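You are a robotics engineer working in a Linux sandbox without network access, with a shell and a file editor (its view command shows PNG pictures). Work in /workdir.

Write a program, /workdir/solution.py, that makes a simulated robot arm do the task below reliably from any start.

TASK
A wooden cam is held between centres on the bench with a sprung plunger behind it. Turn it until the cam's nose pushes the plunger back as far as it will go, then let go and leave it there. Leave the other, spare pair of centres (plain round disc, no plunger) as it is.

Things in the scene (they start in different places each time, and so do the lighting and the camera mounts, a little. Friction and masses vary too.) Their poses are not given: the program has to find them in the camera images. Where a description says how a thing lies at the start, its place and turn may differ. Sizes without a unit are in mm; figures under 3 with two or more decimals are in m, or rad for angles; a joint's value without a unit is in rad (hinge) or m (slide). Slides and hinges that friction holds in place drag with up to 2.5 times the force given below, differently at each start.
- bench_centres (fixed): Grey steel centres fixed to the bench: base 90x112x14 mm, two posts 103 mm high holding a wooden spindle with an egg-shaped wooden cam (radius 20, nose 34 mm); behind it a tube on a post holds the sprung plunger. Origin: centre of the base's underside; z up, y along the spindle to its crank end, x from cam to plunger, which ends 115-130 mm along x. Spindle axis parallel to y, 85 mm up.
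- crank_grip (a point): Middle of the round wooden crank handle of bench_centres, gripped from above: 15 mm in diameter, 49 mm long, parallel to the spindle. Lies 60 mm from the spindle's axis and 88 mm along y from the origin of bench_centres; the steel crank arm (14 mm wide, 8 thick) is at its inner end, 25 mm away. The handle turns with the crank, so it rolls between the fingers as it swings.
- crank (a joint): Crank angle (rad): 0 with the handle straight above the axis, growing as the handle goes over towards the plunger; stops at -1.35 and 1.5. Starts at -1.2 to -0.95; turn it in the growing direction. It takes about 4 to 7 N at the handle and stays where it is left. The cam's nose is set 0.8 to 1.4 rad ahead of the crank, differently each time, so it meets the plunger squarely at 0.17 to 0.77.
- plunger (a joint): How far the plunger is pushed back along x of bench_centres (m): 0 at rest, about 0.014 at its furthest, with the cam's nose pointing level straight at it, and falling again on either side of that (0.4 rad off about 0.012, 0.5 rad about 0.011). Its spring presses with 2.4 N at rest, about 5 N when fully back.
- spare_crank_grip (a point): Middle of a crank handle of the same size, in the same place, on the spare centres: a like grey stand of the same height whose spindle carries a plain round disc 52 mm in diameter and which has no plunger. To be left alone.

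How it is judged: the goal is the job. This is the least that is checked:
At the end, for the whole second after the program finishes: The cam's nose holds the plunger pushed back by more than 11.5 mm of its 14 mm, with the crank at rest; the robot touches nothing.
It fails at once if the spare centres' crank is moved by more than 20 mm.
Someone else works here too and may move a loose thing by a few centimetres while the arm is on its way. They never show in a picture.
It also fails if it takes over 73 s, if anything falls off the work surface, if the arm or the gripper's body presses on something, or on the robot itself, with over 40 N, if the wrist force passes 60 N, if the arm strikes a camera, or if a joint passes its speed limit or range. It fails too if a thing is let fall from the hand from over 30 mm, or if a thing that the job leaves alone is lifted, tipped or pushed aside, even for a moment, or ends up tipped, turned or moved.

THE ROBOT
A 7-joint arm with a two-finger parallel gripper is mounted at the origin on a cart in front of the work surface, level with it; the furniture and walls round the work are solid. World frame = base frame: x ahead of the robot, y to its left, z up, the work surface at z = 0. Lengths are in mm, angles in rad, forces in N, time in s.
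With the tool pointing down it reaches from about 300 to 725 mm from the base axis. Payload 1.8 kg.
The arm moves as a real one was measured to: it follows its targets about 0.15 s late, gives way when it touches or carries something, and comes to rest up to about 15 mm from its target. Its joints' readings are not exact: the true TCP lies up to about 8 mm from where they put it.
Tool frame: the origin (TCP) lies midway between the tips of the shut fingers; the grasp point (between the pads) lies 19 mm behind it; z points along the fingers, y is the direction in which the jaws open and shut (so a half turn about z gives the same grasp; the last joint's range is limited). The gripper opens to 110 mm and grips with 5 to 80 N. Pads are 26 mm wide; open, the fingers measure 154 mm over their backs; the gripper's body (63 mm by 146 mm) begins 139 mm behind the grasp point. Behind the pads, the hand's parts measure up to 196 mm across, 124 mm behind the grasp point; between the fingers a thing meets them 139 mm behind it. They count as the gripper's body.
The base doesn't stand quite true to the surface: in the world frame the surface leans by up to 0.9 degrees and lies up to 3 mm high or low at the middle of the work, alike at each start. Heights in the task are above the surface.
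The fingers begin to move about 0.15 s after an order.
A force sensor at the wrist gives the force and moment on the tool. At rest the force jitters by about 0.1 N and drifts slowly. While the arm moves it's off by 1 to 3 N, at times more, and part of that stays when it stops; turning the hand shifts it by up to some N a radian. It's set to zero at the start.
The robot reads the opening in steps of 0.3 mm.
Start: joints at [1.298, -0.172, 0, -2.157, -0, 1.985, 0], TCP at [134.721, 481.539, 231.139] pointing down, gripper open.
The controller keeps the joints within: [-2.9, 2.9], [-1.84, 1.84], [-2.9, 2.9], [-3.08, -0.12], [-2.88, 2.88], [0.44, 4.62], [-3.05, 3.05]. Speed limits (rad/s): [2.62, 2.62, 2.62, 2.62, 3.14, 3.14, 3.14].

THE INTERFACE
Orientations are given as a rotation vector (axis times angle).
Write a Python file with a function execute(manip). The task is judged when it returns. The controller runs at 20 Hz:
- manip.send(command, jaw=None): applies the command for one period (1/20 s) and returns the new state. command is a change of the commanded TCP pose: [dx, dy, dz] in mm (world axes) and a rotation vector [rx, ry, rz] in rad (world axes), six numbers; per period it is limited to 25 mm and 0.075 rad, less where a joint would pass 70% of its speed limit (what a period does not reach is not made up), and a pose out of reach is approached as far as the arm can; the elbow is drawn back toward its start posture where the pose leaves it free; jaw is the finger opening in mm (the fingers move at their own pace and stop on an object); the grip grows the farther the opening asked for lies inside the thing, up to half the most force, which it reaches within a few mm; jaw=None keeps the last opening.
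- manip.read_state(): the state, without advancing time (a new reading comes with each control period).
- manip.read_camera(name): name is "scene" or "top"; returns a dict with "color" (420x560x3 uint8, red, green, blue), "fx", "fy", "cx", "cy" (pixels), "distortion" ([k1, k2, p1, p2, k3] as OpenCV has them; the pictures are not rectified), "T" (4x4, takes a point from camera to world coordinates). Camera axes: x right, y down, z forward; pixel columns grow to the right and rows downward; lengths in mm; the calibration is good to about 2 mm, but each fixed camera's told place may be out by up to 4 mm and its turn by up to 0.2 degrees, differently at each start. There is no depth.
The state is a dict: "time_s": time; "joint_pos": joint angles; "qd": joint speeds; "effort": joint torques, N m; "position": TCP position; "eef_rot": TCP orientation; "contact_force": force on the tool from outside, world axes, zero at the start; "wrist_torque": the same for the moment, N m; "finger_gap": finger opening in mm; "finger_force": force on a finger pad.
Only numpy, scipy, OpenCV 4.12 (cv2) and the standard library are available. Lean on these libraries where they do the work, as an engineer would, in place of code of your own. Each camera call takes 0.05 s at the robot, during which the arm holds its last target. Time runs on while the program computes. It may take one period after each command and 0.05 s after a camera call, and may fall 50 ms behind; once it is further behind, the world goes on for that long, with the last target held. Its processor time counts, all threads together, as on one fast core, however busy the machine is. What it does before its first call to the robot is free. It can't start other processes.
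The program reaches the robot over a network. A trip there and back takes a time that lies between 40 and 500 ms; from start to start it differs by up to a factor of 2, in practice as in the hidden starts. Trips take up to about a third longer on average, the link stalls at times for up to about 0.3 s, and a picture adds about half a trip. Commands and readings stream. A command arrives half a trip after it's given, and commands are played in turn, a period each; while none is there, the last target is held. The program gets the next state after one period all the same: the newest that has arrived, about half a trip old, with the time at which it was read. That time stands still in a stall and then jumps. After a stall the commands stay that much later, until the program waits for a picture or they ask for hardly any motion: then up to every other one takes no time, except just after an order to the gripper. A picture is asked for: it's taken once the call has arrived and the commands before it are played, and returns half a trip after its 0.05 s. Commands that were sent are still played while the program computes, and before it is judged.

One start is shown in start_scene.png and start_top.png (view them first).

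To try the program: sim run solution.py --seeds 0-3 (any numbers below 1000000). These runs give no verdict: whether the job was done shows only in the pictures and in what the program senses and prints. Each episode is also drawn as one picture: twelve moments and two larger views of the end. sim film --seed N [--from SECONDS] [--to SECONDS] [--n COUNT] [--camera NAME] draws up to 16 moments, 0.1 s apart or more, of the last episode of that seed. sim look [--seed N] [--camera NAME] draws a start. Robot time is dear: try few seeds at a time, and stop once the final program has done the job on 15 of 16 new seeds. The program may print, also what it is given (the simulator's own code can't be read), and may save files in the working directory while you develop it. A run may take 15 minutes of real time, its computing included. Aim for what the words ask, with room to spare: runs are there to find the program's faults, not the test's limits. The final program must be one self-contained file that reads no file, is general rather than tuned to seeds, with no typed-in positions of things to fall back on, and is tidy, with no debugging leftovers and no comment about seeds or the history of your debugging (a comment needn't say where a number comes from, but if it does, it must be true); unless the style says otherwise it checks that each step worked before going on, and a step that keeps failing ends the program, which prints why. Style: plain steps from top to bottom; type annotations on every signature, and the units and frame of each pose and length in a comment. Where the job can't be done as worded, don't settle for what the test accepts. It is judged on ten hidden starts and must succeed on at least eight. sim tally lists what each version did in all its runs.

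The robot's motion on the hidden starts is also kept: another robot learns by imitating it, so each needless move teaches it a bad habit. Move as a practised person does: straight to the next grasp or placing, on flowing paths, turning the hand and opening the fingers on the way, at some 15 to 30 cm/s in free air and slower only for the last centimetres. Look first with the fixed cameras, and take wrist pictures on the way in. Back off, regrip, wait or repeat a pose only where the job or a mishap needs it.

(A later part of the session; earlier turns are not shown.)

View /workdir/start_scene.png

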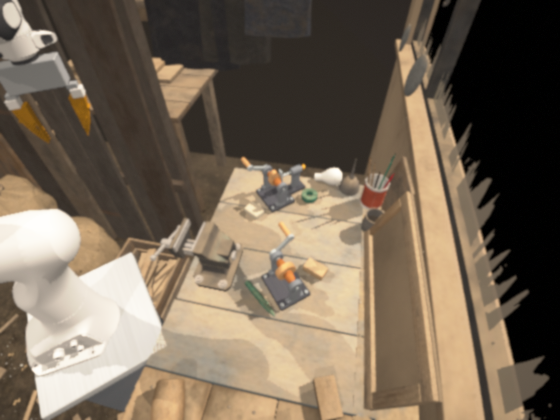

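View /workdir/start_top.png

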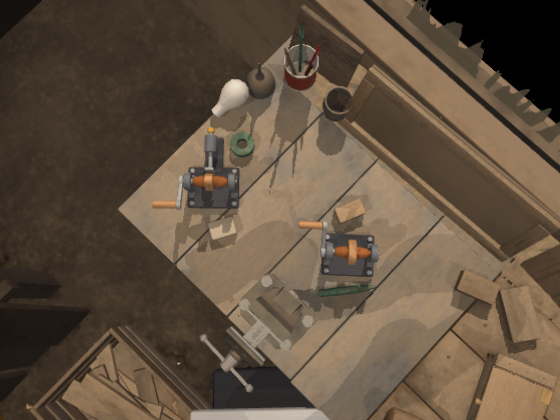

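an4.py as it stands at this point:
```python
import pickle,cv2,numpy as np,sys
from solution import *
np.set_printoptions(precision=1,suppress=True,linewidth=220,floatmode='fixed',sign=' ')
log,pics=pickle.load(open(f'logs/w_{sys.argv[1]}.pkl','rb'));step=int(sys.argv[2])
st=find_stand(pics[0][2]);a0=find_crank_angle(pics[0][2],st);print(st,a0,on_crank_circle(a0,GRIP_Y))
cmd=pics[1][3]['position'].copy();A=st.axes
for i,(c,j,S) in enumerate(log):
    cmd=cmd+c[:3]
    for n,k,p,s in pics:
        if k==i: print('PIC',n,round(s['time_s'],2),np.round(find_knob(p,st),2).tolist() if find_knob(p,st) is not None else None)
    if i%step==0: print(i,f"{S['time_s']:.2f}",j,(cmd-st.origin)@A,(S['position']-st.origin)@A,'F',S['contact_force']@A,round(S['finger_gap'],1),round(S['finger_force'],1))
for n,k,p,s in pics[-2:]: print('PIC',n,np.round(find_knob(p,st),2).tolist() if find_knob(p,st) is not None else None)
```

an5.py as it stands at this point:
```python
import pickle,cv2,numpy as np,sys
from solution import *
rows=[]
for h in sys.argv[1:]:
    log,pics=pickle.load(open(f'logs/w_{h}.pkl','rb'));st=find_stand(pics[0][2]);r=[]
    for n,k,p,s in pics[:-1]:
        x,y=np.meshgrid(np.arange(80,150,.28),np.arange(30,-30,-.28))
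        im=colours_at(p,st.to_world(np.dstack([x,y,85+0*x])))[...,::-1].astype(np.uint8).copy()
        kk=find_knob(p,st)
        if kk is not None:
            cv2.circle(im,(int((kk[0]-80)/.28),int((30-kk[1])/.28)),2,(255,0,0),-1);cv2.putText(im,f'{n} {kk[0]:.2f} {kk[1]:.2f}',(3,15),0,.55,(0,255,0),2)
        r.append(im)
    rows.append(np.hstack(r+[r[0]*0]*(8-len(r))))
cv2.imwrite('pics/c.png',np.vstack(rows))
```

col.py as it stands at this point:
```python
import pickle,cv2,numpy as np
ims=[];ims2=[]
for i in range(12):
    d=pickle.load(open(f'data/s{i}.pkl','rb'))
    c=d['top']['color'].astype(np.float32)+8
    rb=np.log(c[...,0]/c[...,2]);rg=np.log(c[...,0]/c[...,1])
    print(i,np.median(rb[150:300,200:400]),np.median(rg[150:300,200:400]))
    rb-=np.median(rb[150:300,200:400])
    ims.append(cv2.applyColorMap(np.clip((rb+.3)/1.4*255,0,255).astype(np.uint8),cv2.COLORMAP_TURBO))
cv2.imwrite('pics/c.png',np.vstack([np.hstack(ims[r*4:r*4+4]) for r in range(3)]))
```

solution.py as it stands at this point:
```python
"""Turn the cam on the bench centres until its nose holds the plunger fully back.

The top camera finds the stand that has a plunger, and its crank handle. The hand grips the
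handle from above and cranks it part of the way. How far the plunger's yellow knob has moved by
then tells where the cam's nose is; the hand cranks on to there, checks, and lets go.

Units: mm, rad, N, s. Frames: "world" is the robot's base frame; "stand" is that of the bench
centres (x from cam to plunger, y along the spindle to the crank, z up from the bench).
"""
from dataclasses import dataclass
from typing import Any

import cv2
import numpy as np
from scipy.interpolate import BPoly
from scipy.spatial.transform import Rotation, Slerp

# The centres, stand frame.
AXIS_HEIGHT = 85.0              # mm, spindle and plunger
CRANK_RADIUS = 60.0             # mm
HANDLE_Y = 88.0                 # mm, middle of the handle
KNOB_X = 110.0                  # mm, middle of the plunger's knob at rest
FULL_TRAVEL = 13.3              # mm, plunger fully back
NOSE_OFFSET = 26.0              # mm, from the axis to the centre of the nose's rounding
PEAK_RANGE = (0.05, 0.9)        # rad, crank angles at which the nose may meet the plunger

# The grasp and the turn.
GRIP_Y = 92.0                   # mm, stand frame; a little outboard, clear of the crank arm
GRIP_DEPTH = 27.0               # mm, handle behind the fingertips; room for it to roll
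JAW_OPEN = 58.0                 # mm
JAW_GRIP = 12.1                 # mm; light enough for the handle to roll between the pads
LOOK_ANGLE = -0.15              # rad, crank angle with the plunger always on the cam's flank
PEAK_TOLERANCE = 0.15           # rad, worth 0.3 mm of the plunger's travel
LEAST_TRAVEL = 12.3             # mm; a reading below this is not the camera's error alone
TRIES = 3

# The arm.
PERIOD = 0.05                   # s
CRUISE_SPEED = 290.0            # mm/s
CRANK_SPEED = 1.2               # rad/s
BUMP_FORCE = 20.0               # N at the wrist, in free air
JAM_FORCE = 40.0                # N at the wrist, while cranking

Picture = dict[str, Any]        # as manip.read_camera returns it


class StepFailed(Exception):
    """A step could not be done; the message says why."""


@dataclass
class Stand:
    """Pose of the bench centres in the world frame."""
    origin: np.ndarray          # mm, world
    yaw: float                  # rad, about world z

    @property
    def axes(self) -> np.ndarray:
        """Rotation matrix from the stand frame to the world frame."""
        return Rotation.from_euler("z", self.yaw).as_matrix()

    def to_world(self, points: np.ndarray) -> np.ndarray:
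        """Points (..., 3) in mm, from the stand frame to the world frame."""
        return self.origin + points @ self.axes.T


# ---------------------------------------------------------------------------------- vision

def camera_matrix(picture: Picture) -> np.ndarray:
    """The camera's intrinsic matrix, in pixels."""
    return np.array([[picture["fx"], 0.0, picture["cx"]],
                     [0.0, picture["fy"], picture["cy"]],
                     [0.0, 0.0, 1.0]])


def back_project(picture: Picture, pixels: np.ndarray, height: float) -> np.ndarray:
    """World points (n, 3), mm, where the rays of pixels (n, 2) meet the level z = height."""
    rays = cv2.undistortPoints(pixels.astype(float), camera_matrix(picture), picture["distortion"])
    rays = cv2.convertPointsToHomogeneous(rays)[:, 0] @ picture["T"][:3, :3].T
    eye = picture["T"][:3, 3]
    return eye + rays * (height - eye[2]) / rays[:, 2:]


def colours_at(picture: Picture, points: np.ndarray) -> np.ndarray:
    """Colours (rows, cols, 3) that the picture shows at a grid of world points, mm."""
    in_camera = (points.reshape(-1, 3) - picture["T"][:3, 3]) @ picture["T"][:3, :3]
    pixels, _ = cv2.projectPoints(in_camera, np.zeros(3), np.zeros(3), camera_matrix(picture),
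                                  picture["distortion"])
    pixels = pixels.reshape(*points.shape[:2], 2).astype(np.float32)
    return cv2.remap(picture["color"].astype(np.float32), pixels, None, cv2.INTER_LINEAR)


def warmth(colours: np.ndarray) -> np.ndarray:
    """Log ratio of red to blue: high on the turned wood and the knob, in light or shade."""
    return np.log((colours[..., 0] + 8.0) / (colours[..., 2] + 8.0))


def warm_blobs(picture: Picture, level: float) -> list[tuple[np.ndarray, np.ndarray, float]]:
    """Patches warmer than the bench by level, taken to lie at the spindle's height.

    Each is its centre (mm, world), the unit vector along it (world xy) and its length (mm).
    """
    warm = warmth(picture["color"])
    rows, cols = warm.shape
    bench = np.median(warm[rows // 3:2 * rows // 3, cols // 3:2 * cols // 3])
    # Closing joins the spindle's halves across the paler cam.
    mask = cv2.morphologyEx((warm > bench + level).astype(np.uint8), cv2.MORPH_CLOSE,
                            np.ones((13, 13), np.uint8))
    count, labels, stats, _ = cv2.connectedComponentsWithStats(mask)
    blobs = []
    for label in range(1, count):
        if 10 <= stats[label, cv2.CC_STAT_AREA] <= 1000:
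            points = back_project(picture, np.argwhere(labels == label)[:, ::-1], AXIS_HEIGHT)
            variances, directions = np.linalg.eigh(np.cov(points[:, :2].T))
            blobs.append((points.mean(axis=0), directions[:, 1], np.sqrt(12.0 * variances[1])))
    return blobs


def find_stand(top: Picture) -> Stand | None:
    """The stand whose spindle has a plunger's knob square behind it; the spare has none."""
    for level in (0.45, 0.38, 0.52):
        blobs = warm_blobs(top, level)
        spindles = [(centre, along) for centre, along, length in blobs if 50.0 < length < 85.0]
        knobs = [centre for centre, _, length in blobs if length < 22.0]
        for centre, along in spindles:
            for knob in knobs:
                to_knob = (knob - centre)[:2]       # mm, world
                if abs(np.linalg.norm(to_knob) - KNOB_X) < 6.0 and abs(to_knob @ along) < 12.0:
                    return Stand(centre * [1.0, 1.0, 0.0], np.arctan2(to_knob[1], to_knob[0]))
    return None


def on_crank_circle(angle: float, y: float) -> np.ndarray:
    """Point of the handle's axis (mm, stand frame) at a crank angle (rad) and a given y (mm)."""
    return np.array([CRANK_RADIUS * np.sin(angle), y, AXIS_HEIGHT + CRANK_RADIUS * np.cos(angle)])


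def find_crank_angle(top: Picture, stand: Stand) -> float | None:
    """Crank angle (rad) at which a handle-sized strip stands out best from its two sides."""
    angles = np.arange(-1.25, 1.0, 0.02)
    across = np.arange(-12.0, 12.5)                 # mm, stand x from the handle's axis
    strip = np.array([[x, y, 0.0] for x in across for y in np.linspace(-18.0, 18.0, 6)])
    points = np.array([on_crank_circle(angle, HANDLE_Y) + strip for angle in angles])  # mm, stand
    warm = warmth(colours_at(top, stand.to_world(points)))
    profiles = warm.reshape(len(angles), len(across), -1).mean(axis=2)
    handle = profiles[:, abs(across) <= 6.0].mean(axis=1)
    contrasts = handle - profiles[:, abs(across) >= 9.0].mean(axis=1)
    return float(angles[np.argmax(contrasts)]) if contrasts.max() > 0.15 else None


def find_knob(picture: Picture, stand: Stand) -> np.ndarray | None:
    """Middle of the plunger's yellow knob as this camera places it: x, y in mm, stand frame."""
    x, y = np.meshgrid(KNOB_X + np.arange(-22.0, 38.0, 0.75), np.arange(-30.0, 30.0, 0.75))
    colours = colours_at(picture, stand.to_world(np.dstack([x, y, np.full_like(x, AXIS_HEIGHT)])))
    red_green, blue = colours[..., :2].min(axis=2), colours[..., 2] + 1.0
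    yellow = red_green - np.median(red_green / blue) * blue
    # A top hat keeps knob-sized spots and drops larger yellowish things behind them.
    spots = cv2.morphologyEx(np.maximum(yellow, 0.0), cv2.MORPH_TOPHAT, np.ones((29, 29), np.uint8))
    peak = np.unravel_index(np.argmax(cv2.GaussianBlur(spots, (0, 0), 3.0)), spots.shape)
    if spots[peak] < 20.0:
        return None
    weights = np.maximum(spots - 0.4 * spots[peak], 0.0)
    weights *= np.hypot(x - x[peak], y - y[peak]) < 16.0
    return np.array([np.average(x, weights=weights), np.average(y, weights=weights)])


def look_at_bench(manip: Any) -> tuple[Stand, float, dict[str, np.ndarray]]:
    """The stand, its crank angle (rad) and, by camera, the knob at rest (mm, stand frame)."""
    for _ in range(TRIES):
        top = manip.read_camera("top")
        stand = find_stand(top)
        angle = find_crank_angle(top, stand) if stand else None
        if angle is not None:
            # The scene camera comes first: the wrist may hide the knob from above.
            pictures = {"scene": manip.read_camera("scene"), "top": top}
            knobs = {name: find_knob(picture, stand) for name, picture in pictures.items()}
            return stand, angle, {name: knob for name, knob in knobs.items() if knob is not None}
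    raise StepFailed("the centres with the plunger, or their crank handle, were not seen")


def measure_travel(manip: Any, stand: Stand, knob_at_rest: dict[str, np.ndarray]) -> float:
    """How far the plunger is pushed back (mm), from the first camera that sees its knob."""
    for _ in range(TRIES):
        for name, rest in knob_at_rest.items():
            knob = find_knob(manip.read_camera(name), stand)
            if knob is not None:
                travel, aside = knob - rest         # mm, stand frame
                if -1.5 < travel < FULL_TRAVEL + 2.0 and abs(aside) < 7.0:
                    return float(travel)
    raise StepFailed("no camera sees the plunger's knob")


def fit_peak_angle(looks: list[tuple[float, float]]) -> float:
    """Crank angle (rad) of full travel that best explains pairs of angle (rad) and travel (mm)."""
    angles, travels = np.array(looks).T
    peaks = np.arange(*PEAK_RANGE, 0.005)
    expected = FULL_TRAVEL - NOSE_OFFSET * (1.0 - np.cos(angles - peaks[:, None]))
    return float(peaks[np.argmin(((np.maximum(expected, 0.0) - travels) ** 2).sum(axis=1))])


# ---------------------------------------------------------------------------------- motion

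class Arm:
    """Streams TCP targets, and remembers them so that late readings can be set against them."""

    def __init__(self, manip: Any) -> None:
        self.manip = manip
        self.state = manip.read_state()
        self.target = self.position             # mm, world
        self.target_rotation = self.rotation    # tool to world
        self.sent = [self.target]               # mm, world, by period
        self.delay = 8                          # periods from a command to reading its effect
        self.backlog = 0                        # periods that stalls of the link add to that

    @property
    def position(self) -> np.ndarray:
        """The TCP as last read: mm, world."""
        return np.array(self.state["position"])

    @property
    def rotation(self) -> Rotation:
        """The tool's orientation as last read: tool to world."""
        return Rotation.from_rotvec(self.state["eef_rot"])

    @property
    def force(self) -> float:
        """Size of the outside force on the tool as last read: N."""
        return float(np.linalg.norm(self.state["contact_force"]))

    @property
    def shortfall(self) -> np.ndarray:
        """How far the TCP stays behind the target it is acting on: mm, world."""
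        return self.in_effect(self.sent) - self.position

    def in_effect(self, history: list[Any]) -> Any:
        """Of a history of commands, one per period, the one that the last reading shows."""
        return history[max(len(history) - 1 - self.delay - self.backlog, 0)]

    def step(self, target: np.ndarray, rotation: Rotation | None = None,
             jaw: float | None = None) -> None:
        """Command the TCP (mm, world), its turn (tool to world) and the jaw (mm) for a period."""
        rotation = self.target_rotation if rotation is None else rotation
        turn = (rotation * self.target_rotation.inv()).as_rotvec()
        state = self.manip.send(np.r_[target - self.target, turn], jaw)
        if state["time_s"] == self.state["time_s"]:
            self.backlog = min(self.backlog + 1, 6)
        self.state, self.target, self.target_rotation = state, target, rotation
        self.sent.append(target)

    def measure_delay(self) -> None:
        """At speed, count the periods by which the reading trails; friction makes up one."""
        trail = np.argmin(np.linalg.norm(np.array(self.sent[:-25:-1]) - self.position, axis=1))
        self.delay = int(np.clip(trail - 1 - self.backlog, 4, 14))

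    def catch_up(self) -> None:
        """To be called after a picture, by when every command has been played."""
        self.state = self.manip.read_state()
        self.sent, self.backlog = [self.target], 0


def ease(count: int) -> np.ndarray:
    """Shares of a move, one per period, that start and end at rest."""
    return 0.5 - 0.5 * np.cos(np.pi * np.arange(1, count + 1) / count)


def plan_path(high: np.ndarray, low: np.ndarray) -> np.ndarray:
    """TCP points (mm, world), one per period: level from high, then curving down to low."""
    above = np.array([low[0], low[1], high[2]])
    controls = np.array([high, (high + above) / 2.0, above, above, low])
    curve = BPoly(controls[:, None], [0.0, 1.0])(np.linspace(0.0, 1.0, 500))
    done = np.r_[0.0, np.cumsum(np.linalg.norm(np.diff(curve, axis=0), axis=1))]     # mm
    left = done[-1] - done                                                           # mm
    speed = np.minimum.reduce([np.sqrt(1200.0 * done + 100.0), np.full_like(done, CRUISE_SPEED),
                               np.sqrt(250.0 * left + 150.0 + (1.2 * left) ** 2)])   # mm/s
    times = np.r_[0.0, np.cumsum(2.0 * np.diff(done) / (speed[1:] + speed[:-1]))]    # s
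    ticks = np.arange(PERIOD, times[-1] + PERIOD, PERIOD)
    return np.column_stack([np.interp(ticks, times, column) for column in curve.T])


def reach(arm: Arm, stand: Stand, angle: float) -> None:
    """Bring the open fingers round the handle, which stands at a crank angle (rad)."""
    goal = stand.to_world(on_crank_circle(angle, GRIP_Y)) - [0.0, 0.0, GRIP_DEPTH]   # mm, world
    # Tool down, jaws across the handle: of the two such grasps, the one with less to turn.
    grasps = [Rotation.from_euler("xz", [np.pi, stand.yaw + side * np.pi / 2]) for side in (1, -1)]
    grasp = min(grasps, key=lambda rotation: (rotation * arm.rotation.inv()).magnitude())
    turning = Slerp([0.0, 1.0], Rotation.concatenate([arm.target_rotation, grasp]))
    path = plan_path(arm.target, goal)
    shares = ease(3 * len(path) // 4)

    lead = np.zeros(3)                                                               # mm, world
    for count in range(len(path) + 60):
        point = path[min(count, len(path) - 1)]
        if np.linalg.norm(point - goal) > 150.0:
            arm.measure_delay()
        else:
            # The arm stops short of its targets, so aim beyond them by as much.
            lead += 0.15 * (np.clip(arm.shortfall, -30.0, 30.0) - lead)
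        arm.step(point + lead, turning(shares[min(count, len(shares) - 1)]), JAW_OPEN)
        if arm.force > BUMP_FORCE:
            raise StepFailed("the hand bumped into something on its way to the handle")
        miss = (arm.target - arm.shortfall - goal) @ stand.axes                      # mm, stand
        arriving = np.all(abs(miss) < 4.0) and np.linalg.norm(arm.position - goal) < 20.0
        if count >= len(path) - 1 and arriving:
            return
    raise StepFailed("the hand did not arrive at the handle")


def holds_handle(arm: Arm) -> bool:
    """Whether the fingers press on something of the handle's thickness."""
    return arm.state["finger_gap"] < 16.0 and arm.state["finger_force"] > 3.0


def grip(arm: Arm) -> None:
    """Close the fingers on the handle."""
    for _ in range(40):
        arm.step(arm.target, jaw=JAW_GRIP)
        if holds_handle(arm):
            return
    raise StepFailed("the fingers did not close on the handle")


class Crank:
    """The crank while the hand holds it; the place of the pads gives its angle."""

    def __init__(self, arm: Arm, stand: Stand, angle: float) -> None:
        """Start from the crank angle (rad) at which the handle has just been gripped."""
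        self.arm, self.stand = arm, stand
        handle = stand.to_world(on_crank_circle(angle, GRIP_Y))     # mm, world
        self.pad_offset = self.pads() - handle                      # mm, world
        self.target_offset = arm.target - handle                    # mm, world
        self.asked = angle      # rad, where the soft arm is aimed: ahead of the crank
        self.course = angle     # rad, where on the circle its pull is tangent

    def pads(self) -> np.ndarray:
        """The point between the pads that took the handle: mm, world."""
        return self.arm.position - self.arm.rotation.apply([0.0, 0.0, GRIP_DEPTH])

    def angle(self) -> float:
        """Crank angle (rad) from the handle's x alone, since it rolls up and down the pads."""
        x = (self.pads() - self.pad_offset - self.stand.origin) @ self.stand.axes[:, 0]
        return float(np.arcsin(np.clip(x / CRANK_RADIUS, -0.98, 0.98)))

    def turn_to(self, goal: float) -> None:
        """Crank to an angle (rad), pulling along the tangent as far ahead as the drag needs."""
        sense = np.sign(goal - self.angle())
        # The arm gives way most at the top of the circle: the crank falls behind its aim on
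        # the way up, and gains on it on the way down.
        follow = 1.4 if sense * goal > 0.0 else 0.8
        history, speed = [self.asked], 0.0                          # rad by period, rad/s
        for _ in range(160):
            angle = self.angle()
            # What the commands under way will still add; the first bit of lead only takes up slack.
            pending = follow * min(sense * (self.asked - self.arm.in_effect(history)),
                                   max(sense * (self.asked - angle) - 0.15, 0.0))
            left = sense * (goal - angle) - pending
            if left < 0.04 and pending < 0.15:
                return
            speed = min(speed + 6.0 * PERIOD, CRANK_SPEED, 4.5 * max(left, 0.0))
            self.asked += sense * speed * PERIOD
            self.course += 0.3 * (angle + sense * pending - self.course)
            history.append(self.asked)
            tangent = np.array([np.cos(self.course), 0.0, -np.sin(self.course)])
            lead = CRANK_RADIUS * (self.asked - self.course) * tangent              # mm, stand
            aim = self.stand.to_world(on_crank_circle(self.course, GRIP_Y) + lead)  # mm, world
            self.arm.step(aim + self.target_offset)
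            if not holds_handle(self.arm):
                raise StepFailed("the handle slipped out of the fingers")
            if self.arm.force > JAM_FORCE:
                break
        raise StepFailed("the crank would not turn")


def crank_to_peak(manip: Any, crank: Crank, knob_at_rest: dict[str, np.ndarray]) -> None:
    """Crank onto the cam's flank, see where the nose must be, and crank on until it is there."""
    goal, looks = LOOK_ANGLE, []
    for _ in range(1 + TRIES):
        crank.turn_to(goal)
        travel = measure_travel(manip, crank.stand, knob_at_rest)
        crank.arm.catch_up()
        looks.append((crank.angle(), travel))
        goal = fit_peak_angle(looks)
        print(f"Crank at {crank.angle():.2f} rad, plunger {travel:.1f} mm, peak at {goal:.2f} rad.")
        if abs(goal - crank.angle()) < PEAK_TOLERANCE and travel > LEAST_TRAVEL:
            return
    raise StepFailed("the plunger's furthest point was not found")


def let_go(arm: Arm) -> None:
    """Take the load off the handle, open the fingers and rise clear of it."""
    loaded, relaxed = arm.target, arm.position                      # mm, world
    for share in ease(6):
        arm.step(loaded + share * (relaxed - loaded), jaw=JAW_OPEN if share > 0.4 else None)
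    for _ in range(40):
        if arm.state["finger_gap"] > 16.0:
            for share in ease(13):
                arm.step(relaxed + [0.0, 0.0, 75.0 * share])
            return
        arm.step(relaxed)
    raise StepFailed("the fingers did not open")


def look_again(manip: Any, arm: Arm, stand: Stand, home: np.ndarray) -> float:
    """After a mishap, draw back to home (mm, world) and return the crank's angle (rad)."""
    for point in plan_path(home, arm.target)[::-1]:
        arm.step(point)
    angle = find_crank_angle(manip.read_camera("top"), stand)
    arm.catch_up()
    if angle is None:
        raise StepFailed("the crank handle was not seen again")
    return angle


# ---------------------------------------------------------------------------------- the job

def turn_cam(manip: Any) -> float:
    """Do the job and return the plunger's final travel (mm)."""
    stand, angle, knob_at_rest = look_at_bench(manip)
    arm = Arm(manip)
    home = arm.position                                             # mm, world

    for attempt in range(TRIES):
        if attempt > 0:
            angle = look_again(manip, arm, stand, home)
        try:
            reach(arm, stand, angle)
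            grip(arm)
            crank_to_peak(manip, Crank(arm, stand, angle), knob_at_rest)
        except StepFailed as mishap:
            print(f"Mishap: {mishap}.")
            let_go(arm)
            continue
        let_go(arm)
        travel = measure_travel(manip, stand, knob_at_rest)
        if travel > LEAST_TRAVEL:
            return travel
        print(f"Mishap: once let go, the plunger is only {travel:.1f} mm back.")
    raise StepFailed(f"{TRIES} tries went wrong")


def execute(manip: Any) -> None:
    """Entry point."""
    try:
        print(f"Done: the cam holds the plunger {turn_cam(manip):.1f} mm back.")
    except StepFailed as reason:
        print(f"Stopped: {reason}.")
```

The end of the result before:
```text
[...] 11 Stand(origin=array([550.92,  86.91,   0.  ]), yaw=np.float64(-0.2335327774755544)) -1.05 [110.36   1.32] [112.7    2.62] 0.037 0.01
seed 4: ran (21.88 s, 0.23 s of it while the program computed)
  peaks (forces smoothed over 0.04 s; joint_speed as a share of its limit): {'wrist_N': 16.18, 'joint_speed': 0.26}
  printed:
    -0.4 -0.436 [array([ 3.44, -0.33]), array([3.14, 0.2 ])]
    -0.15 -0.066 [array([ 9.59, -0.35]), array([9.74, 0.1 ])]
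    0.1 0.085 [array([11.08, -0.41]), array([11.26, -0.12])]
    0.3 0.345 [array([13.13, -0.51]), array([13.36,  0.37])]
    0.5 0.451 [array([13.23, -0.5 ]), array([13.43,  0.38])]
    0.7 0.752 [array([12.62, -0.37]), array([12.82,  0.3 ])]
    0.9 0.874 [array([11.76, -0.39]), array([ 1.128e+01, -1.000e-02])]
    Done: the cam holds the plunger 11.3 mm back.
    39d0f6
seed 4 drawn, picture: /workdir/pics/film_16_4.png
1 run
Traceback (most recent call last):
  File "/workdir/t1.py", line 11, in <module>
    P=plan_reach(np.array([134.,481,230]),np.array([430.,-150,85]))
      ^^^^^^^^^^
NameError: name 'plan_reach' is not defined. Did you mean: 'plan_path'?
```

```bash
cd /workdir; python3 an4.py 39d0f6 3 | cut -c1-130; python3 - <<'E'
import numpy as np
from scipy.optimize import least_squares
for D in ([(-.58,.77),(-.44,3.85),(-.24,7.02),(.04,11.12),(.22,12.65),(.41,13.21),(.49,13.24)],[(-.436,3.44),(-.066,9.59),(.085,11.08),(.345,13.13),(.451,13.23),(.752,12.62),(.874,11.5)]):
    a,s=np.array(D).T;r=least_squares(lambda p:p[0]-p[1]*(1-np.cos(a-p[2]))-s,[13,24,.5]);print(r.x,r.fun.round(2))
E
```

```text
Stand(origin=array([ 545.7,  109.5,    0.0]), yaw=np.float64(0.05388264418188669)) -1.0499999999999998 [-52.0  92.0 114.9]
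PIC top 0.35 [109.93, 0.06]
PIC scene 0.81 [114.31, 2.86]
0 0.86 58.0 [-389.3  392.7  229.5] [-390.3  393.6  229.5] F [ 0.0 -0.0  0.0] 110.5 0.0
3 1.01 58.0 [-379.9  384.3  229.5] [-390.3  393.6  229.5] F [ 0.0  0.1  0.1] 110.5 0.0
6 1.15 58.0 [-360.3  366.8  229.5] [-390.3  393.6  229.5] F [ 0.2  0.2  0.1] 110.5 0.0
9 1.31 58.0 [-330.9  340.6  229.5] [-390.0  393.5  229.5] F [-0.7  0.6 -0.1] 96.4 0.0
12 1.47 58.0 [-298.4  311.7  229.4] [-381.3  389.7  228.9] F [-0.8  1.5 -1.4] 60.1 0.0
15 1.62 58.0 [-265.9  282.7  229.3] [-357.3  374.2  226.9] F [-2.3 -0.8 -0.4] 58.1 0.0
18 1.77 58.0 [-233.5  253.8  229.0] [-323.3  346.9  227.0] F [ 1.3 -1.2 -0.8] 58.1 0.0
21 1.92 58.0 [-201.0  224.8  228.3] [-289.0  314.9  228.4] F [ 2.5 -0.7  0.4] 58.1 0.0
24 2.06 58.0 [-168.6  195.9  226.9] [-259.5  285.6  229.1] F [ 1.5  0.5  2.0] 58.1 0.0
27 2.22 58.0 [-136.2  167.0  224.0] [-226.8  253.7  228.7] F [-0.4  1.0  0.7] 58.1 0.0
30 2.37 58.0 [-103.0  136.9  217.9] [-197.2  221.9  227.2] F [ 1.3 -0.7 -1.0] 58.1 0.0
33 2.52 58.0 [-72.5 111.0 205.1] [-170.7  189.4  226.0] F [-0.2 -1.1  0.7] 58.1 0.0
36 2.67 58.0 [-52.0  96.5 182.0] [-142.0  159.6  225.2] F [-0.5 -0.4  1.3] 58.1 0.0
39 2.82 58.0 [-41.7  90.5 155.6] [-109.2  128.9  219.5] F [-0.3 -0.8  1.3] 58.1 0.0
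42 2.96 58.0 [-38.2  90.2 132.9] [-79.9 101.4 207.1] F [ 0.6  2.2  0.9] 58.1 0.0
45 3.11 58.0 [-38.1  92.8 114.1] [-60.2  87.4 183.7] F [ 0.1 -0.4  0.4] 58.1 0.0
48 3.27 58.0 [-38.8  94.8  99.3] [-49.5  83.6 153.5] F [ 2.0 -0.4 -0.8] 58.1 0.0
51 3.41 58.0 [-40.8  96.2  90.9] [-44.2  84.1 131.6] F [ 1.7 -0.5  0.1] 58.1 0.0
54 3.56 58.0 [-43.0  97.1  85.5] [-43.0  87.5 113.4] F [ 1.0 -0.0  0.3] 58.1 0.0
57 3.72 58.0 [-44.7  97.3  82.7] [-44.2  90.3  98.5] F [ 1.1  0.2  0.7] 58.1 0.0
60 3.84 12.1 [-45.0  97.3  83.1] [-45.3  91.1  91.1] F [ 0.0  0.0  0.4] 58.1 0.0
63 3.97 12.1 [-45.0  97.3  83.1] [-46.8  91.9  86.9] F [ 0.1 -0.6 -0.6] 58.1 0.0
66 3.97 12.1 [-45.0  97.3  83.1] [-46.8  91.9  86.9] F [ 0.1 -0.6 -0.6] 58.1 0.0
69 4.31 12.1 [-45.0  97.3  83.1] [-48.7  93.2  83.1] F [ 0.1 -0.4 -0.1] 32.0 0.0
72 4.46 12.1 [-45.0  97.3  83.1] [-43.8  93.4  83.6] F [ 2.8  0.3 -1.8] 12.9 5.6
75 4.61 None [-42.3  97.3  87.8] [-43.7  93.5  83.5] F [ 2.3 -0.5  1.7] 12.5 13.1
78 4.76 None [-36.8  97.3  97.0] [-43.7  93.6  83.4] F [ 2.2 -1.1  3.2] 12.5 13.2
81 4.92 None [-29.4  97.3 105.1] [-43.8  93.7  83.4] F [ 2.3 -1.2  3.2] 12.5 13.2
84 5.07 None [-20.4  97.3 111.6] [-43.7  93.7  83.5] F [ 1.9 -1.0  1.8] 12.5 13.2
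87 5.21 None [-11.7  97.3 115.3] [-43.3  93.9  83.8] F [-1.3 -1.6 -2.1] 12.5 13.1
90 5.37 None [ -6.1  97.3 116.3] [-42.7  93.9  84.7] F [-4.1 -1.2 -8.1] 12.5 13.1
93 5.52 None [ -1.0  97.3 118.7] [-39.5  93.9  90.8] F [-3.9 -1.0 -9.8] 12.5 13.3
96 5.66 None [   2.7   97.3  119.5] [-33.0  93.7 100.0] F [-4.3  0.2 -8.2] 12.5 12.8
99 5.82 None [   4.4   97.3  118.7] [-26.7  93.6 106.5] F [-6.8 -1.2 -4.8] 12.5 13.1
102 5.96 None [   5.5   97.3  118.7] [-26.1  93.4 107.1] F [-9.1 -0.7 -5.0] 12.5 13.2
105 6.12 None [   7.3   97.3  119.9] [-24.0  93.3 109.0] F [-9.9 -0.6 -4.9] 12.5 13.4
108 6.27 None [   8.5   97.3  120.4] [-21.3  93.2 111.1] F [-10.2  -0.7  -3.0] 12.5 13.5
111 6.42 None [   8.5   97.3  120.4] [-20.8  93.2 111.3] F [-10.9  -1.3  -1.5] 12.5 13.5
PIC top 7.06 [113.36, -0.27]
PIC scene 7.51 [117.45, 3.06]
114 7.66 None [  13.6   97.3  122.1] [-18.0  93.2 113.3] F [-10.8  -1.4  -1.2] 12.5 13.5
117 7.82 None [  21.2   97.3  122.5] [-18.0  93.2 113.3] F [-10.6  -1.5  -1.2] 12.5 13.5
120 7.97 None [  25.8   97.3  121.1] [-17.9  93.2 113.4] F [-11.2  -1.2  -2.0] 12.5 13.6
123 8.12 None [  29.3   97.3  120.8] [-14.4  93.1 115.4] F [-12.1  -1.3  -1.5] 12.5 13.7
126 8.27 None [  31.0   97.3  120.4] [ -7.3  93.1 118.5] F [-12.2  -0.7   2.1] 12.5 13.8
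129 8.42 None [  31.0   97.3  120.4] [ -2.8  93.0 119.8] F [-13.7  -1.3   4.2] 12.5 13.8
PIC top 8.89 [119.52, -0.29]
PIC scene 9.37 [124.05, 2.97]
132 9.52 None [  35.8   97.3  116.3] [   3.3   93.0  121.2] F [-12.3  -2.2   5.8] 12.5 13.8
135 9.67 None [  37.6   97.3  114.0] [   3.3   93.0  121.2] F [-12.4  -2.2   6.0] 12.5 13.8
138 9.82 None [  37.6   97.3  114.0] [   3.6   93.0  121.1] F [-12.8  -2.6   7.6] 12.5 13.9
PIC top 10.29 [121.0, -0.35]
PIC scene 10.75 [125.56, 2.75]
141 10.90 None [  42.3   97.3  110.9] [  12.5   93.1  120.1] F [-11.6  -2.4   9.8] 12.5 13.8
144 11.05 None [  44.9   97.3  107.4] [  12.5   93.1  120.1] F [-11.5  -2.4   9.9] 12.5 13.8
147 11.19 None [  45.5   97.3  105.5] [  12.5   93.1  120.1] F [-11.3  -2.7   9.9] 12.5 13.8
150 11.34 None [  47.5   97.3  105.0] [  15.5   93.1  119.3] F [-11.7  -1.9  11.4] 12.5 13.7
153 11.50 None [  48.2   97.3  104.8] [  20.8   93.1  117.6] F [-7.8 -2.1 12.1] 12.5 13.5
PIC top 12.07 [123.06, -0.45]
PIC scene 12.53 [127.67, 3.24]
156 12.58 None [  48.9   97.3  103.8] [  27.8   93.2  115.0] F [-7.1 -2.8 11.4] 12.5 13.3
159 12.72 None [  51.9   97.3  100.3] [  27.8   93.2  115.0] F [-7.3 -2.6 11.6] 12.5 13.3
162 12.88 None [ 52.1  97.3  99.5] [  27.8   93.2  115.0] F [-7.2 -2.6 11.5] 12.5 13.3
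PIC top 13.44 [123.16, -0.44]
PIC scene 13.93 [127.73, 3.25]
165 13.97 None [ 52.8  97.3  98.7] [  33.7   93.2  111.7] F [-5.8 -2.5 12.7] 12.5 13.1
168 14.12 None [ 57.4  97.3  94.4] [  33.7   93.2  111.7] F [-6.1 -2.7 12.7] 12.5 13.1
171 14.25 None [ 58.3  97.3  91.0] [  33.6   93.2  111.7] F [-5.7 -2.7 12.7] 12.5 13.1
174 14.43 None [ 58.6  97.3  89.5] [  34.2   93.2  111.3] F [-5.7 -3.0 13.4] 12.5 13.1
177 14.57 None [ 61.0  97.3  88.0] [  38.3   93.2  108.5] F [-4.5 -2.6 14.0] 12.5 13.0
180 14.72 None [ 61.0  97.3  88.0] [  43.9   93.2  104.2] F [-3.0 -2.3 12.0] 12.5 13.2
PIC top 15.27 [122.54, -0.31]
PIC scene 15.72 [127.12, 3.17]
183 15.82 None [ 62.1  97.3  85.2] [ 48.8  93.1  99.8] F [-2.8 -2.9 11.2] 12.5 12.9
186 15.97 None [ 62.7  97.3  82.1] [ 48.8  93.1  99.8] F [-2.8 -2.9 11.3] 12.5 12.9
189 16.12 None [ 62.7  97.3  82.1] [ 48.8  93.1  99.7] F [-2.8 -2.8 11.3] 12.5 12.9
PIC top 16.65 [121.68, -0.34]
PIC scene 17.13 [125.59, 2.85]
192 17.24 None [ 60.5  96.3  85.0] [ 54.0  93.2  93.7] F [-1.1 -2.5 10.8] 12.5 12.7
195 17.39 58.0 [ 54.6  93.4  93.0] [ 54.0  93.2  93.7] F [-1.2 -2.4 10.8] 12.5 12.7
198 17.53 None [ 54.0  93.2  93.7] [ 54.0  93.2  93.7] F [-1.3 -2.5 10.9] 12.5 12.7
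201 17.69 None [ 54.0  93.2  93.7] [ 54.2  93.1  94.0] F [ 1.0 -0.2  1.4] 15.5 0.0
204 17.84 None [ 54.0  93.2  98.0] [ 52.2  94.3  92.6] F [-0.3 -0.4  0.1] 53.8 0.0
207 17.99 None [  54.0   93.2  117.9] [ 52.0  94.6  92.4] F [ 0.4  0.1 -0.1] 57.8 0.0
210 18.13 None [  54.0   93.2  144.5] [ 52.1  94.3  92.4] F [ 0.3 -0.2  0.2] 58.1 0.0
213 18.28 None [  54.0   93.2  164.4] [ 52.6  94.6  93.9] F [-0.1 -0.2 -2.6] 58.1 0.0
PIC scene 18.87 [125.61, 2.82]
216 18.91 None [  54.0   93.2  168.7] [  56.9   97.3  170.3] F [ 0.1 -0.4  0.2] 58.1 0.0
219 19.06 None [  54.0   93.2  168.7] [  56.3   97.2  168.1] F [ 0.3 -0.1 -0.5] 58.1 0.0
222 19.21 None [  54.0   93.2  168.7] [  56.2   97.2  167.8] F [-0.0 -0.1 -0.1] 58.1 0.0
PIC top [121.52, -0.41]
PIC scene [125.6, 2.86]
[13.28815394 24.98905775  0.4674669 ] [ 0.02 -0.16  0.27 -0.08 -0.12  0.04  0.04]
[13.29666494 24.36845175  0.49767254] [-0.02 -0.06  0.17 -0.12  0.04 -0.11  0.09]
```

```bash
cd /workdir; sed -i 's/NOSE_OFFSET = 26.0 /NOSE_OFFSET = 24.5 /; s/point - goal) > 150.0/point - goal) > 120.0/; s/lead += 0.15 \*/lead += 0.13 */' solution.py
cat solution.py wrap_tail.py > dev.py; sim run dev.py --seeds 5-8
cat > plot.py <<'E'
import pickle,cv2,numpy as np,sys
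from solution import *
rows=[]
for h in sys.argv[1:]:
    log,pics=pickle.load(open(f'logs/w_{h}.pkl','rb'));st=find_stand(pics[0][2]);a0=find_crank_angle(pics[0][2],st)
    t=np.array([S['time_s'] for c,j,S in log]);P=np.array([(S['position']-st.origin)@st.axes for c,j,S in log])
    C=(pics[1][3]['position']+np.cumsum([c[:3] for c,j,S in log],0)-st.origin)@st.axes
    F=np.array([S['contact_force']@st.axes for c,j,S in log]);g=np.array([S['finger_gap'] for c,j,S in log])
    im=np.full((420,1500,3),255,np.uint8);goal=on_crank_circle(a0,GRIP_Y)-[0,0,GRIP_DEPTH]
    def pl(v,col,th=2): cv2.polylines(im,[np.c_[(t-1.5)*150,310-v*2.6].astype(np.int32)],False,col,th,cv2.LINE_AA)
    for s in range(2,12): cv2.line(im,(int((s-1.5)*150),0),(int((s-1.5)*150),420),(220,220,220))
    for v in range(-40,120,20): cv2.line(im,(0,int(310-v*2.6)),(1500,int(310-v*2.6)),(220,220,220) if v else (0,0,0))
    for k,col in enumerate([(0,0,255),(0,160,0),(255,0,0)]): pl(P[:,k]-goal[k],col);pl(C[:,k]-goal[k],col,1)
    pl(g,(150,150,150));pl(-np.linalg.norm(F,axis=1),(200,0,200))
    cv2.putText(im,h,(5,410),0,.7,(0,0,0),2);rows.append(im)
    k=np.argmax(g<16);print(h,'grip err',(P[k-4]-goal).round(1),(P[k+2]-goal).round(1),'grip N',round(log[k+8][2]['finger_force'],1))
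cv2.imwrite('pics/c.png',np.vstack(rows))
E
python3 plot.py 764172 f42ec8 a79754 d16d5f
```

View /workdir/pics/c.png

```text
seed 5: ran (12.67 s)
  peaks (forces smoothed over 0.04 s; joint_speed as a share of its limit): {'wrist_N': 16.17, 'joint_speed': 0.25}
  printed:
    Crank at -0.11 rad, plunger 6.0 mm, peak at 0.68 rad.
    Crank at 0.84 rad, plunger 13.6 mm, peak at 0.69 rad.
    Crank at 0.71 rad, plunger 13.6 mm, peak at 0.69 rad.
    Done: the cam holds the plunger 13.6 mm back.
    764172
seed 6: ran (11.67 s)
  peaks (forces smoothed over 0.04 s; joint_speed as a share of its limit): {'wrist_N': 17.81, 'joint_speed': 0.23}
  printed:
    Crank at -0.12 rad, plunger 4.7 mm, peak at 0.74 rad.
    Crank at 0.85 rad, plunger 13.0 mm, peak at 0.74 rad.
    Done: the cam holds the plunger 12.9 mm back.
    f42ec8
seed 7: ran (12.46 s)
  peaks (forces smoothed over 0.04 s; joint_speed as a share of its limit): {'wrist_N': 19.49, 'joint_speed': 0.26}
  printed:
    Crank at -0.06 rad, plunger 9.3 mm, peak at 0.52 rad.
    Crank at 0.62 rad, plunger 13.7 mm, peak at 0.52 rad.
    Done: the cam holds the plunger 13.5 mm back.
    a79754
seed 8: ran (12.03 s)
  peaks (forces smoothed over 0.04 s; joint_speed as a share of its limit): {'wrist_N': 12.78, 'joint_speed': 0.28}
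  printed:
    Crank at -0.02 rad, plunger 9.9 mm, peak at 0.51 rad.
    Crank at 0.61 rad, plunger 13.6 mm, peak at 0.51 rad.
    Done: the cam holds the plunger 13.5 mm back.
    d16d5f
seed 5 drawn, picture: /workdir/pics/film_20_5.png
seed 6 drawn, picture: /workdir/pics/film_20_6.png
seed 7 drawn, picture: /workdir/pics/film_20_7.png
seed 8 drawn, picture: /workdir/pics/film_20_8.png
4 run
764172 grip err [ 2.6 -1.3 -3.9] [ 5.5 -1.1 -2.8] grip N 13.5
f42ec8 grip err [ 4.1  2.4 -6.5] [ 3.8  3.4 -7.3] grip N 13.0
a79754 grip err [ 2.9 -2.3 -5. ] [ 2.1 -2.4 -5.3] grip N 13.2
d16d5f grip err [ 4.  -0.1 -6.7] [ 5.5  2.4 -7. ] grip N 13.5
```

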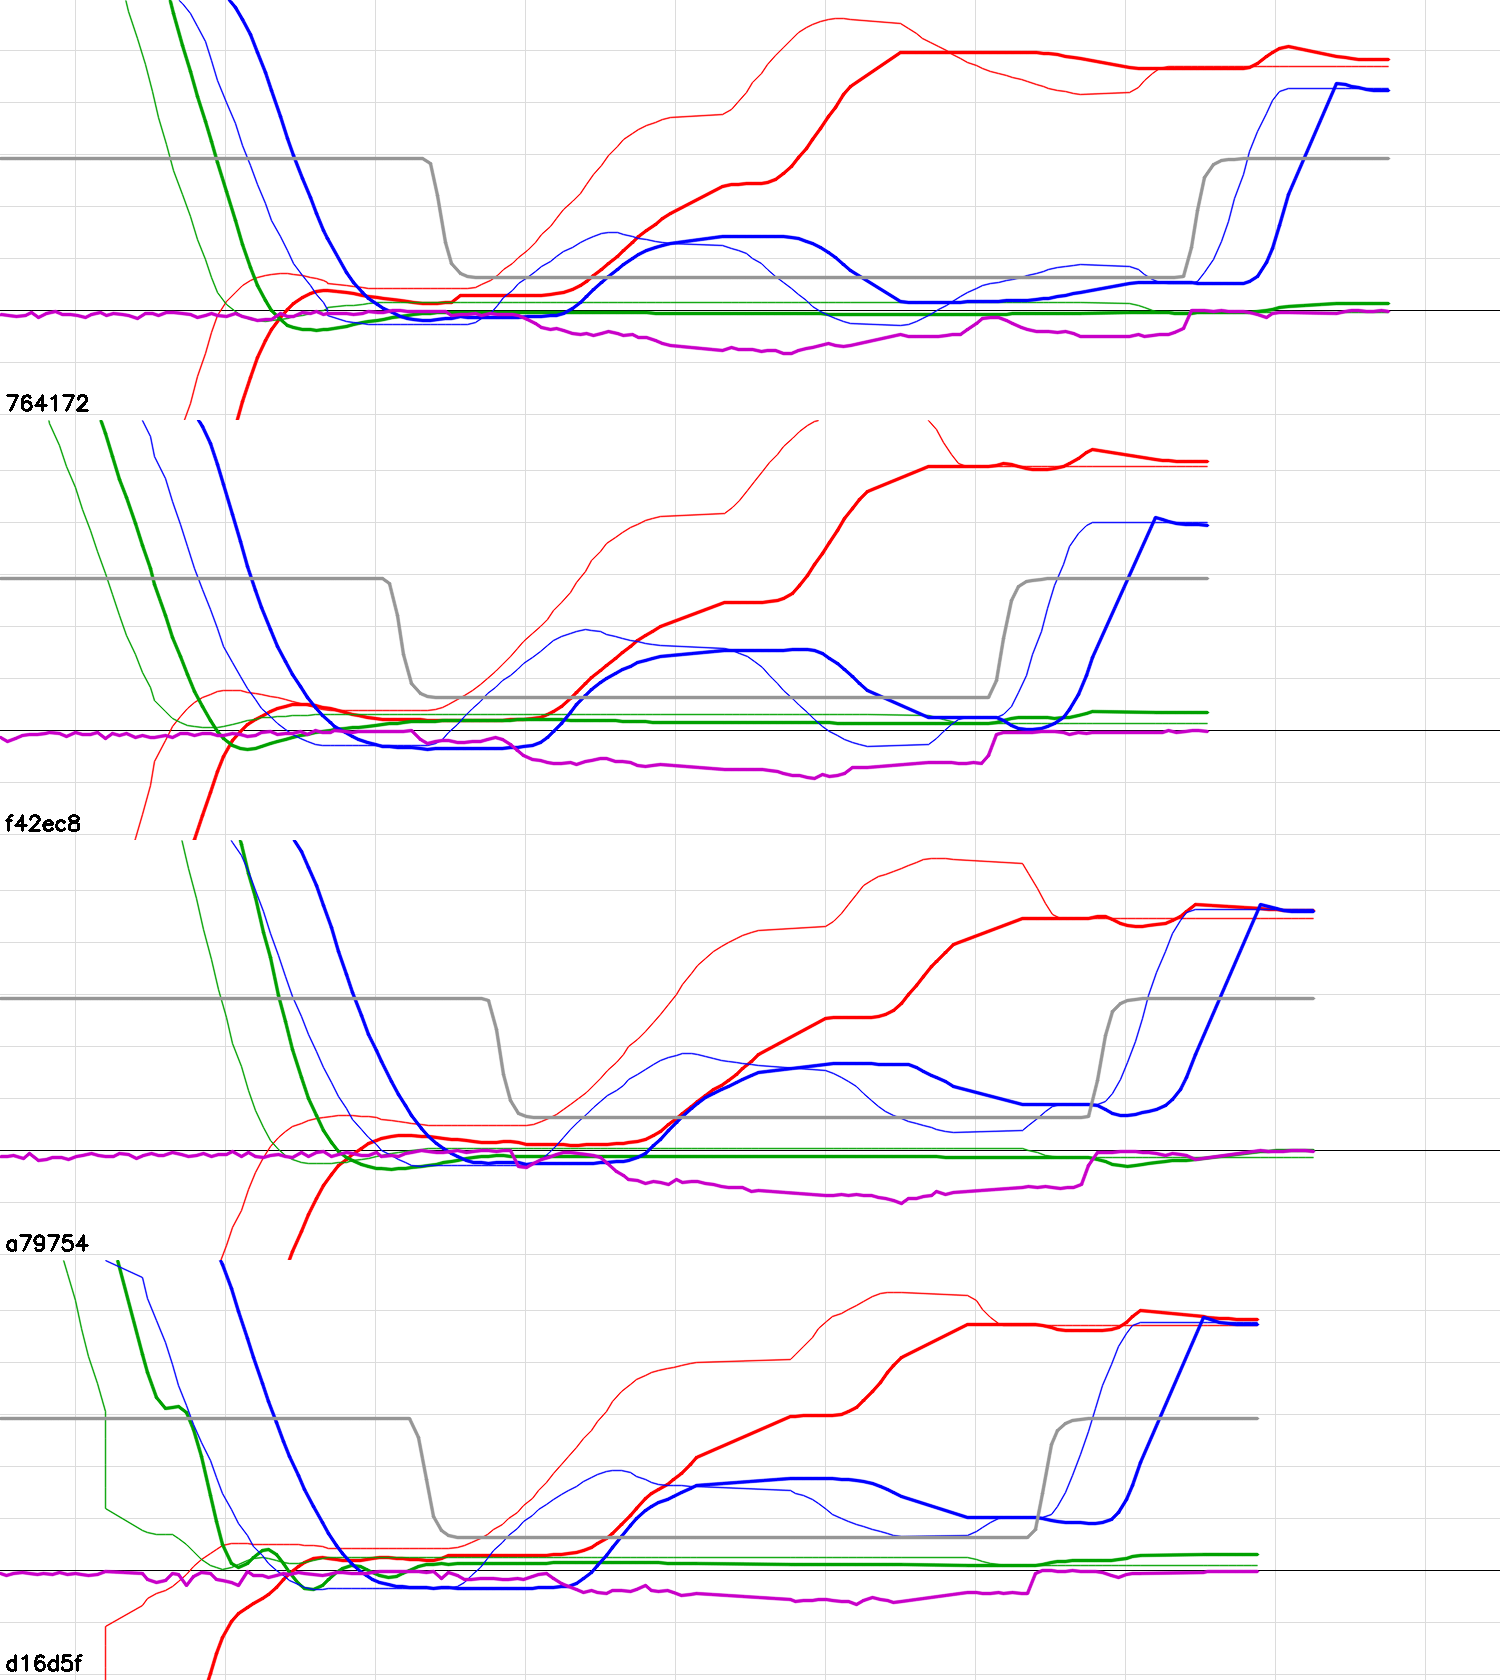

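```bash
cd /workdir; python3 - <<'E'
s=open('solution.py').read()
def rep(a,b):
    global s
    assert s.count(a)==1,a
    s=s.replace(a,b)
rep('''At speed, count the periods by which the reading trails; friction makes up one.''','''At speed, count the periods by which the reading trails the targets.''')
rep("trail - 1 - self.backlog","trail - self.backlog")
rep('''            # What the commands under way will still add; the first bit of lead only takes up slack.
            pending = follow * min(sense * (self.asked - self.arm.in_effect(history)),
                                   max(sense * (self.asked - angle) - 0.15, 0.0))
            left = sense * (goal - angle) - pending
            if left < 0.04 and pending < 0.15:
                return
            speed = min(speed + 6.0 * PERIOD, CRANK_SPEED, 4.5 * max(left, 0.0))
''','''            taut = sense * (self.asked - angle) - SLACK             # rad of lead beyond the slack
            under_way = sense * (self.asked - self.arm.in_effect(history))
            pending = follow * min(under_way, max(taut, 0.0))       # rad still to show in readings
            left = sense * (goal - angle) - pending - COAST         # rad still to ask for
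            if left < 0.04 and pending < 0.17:
                return
            speed = min(speed + 9.0 * PERIOD, CRANK_SPEED, 4.5 * (max(left, 0.0) + max(-taut, 0.0)))
''')
rep('''BUMP_FORCE =''','''SLACK = 0.15                    # rad by which the aim leads the crank before it can move at all
COAST = 0.07                    # rad that the crank creeps on while the loaded arm settles
BUMP_FORCE =''')
open('solution.py','w').write(s)
E
cat solution.py wrap_tail.py > dev.py; sim run dev.py --seeds 0-3 | grep -v drawn; python3 plot.py 4a01cd 5895a8 d02db0 f44f64
```

View /workdir/pics/c.png

```text
seed 0: ran (11.85 s)
  peaks (forces smoothed over 0.04 s; joint_speed as a share of its limit): {'wrist_N': 18.77, 'joint_speed': 0.21}
  printed:
    Crank at -0.26 rad, plunger 11.0 mm, peak at 0.18 rad.
    Crank at 0.13 rad, plunger 13.6 mm, peak at 0.17 rad.
    Done: the cam holds the plunger 13.9 mm back.
    4a01cd
seed 1: ran (12.34 s)
  peaks (forces smoothed over 0.04 s; joint_speed as a share of its limit): {'wrist_N': 19.37, 'joint_speed': 0.3}
  printed:
    Crank at -0.23 rad, plunger 6.6 mm, peak at 0.52 rad.
    Crank at 0.55 rad, plunger 13.2 mm, peak at 0.52 rad.
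    Done: the cam holds the plunger 13.1 mm back.
    5895a8
seed 2: ran (12.99 s)
  peaks (forces smoothed over 0.04 s; joint_speed as a share of its limit): {'wrist_N': 16.14, 'joint_speed': 0.25}
  printed:
    Crank at -0.25 rad, plunger 6.0 mm, peak at 0.55 rad.
    Crank at 0.62 rad, plunger 13.1 mm, peak at 0.54 rad.
    Done: the cam holds the plunger 13.1 mm back.
    d02db0
seed 3: ran (11.34 s)
  peaks (forces smoothed over 0.04 s; joint_speed as a share of its limit): {'wrist_N': 17.34, 'joint_speed': 0.23}
  printed:
    Crank at -0.25 rad, plunger 6.4 mm, peak at 0.52 rad.
    Crank at 0.47 rad, plunger 13.5 mm, peak at 0.52 rad.
    Done: the cam holds the plunger 13.6 mm back.
    f44f64
4 run
4a01cd grip err [0.  4.5 2.1] [1.4 5.9 1.5] grip N 13.0
5895a8 grip err [ 0.3 -1.6  0.3] [ 3.4 -1.8  0.5] grip N 12.6
d02db0 grip err [-1.5  5.8 -1.2] [ 1.7  6.1 -2. ] grip N 12.6
f44f64 grip err [-0.1  0.6  3.5] [3.7 0.6 3.4] grip N 13.5
```

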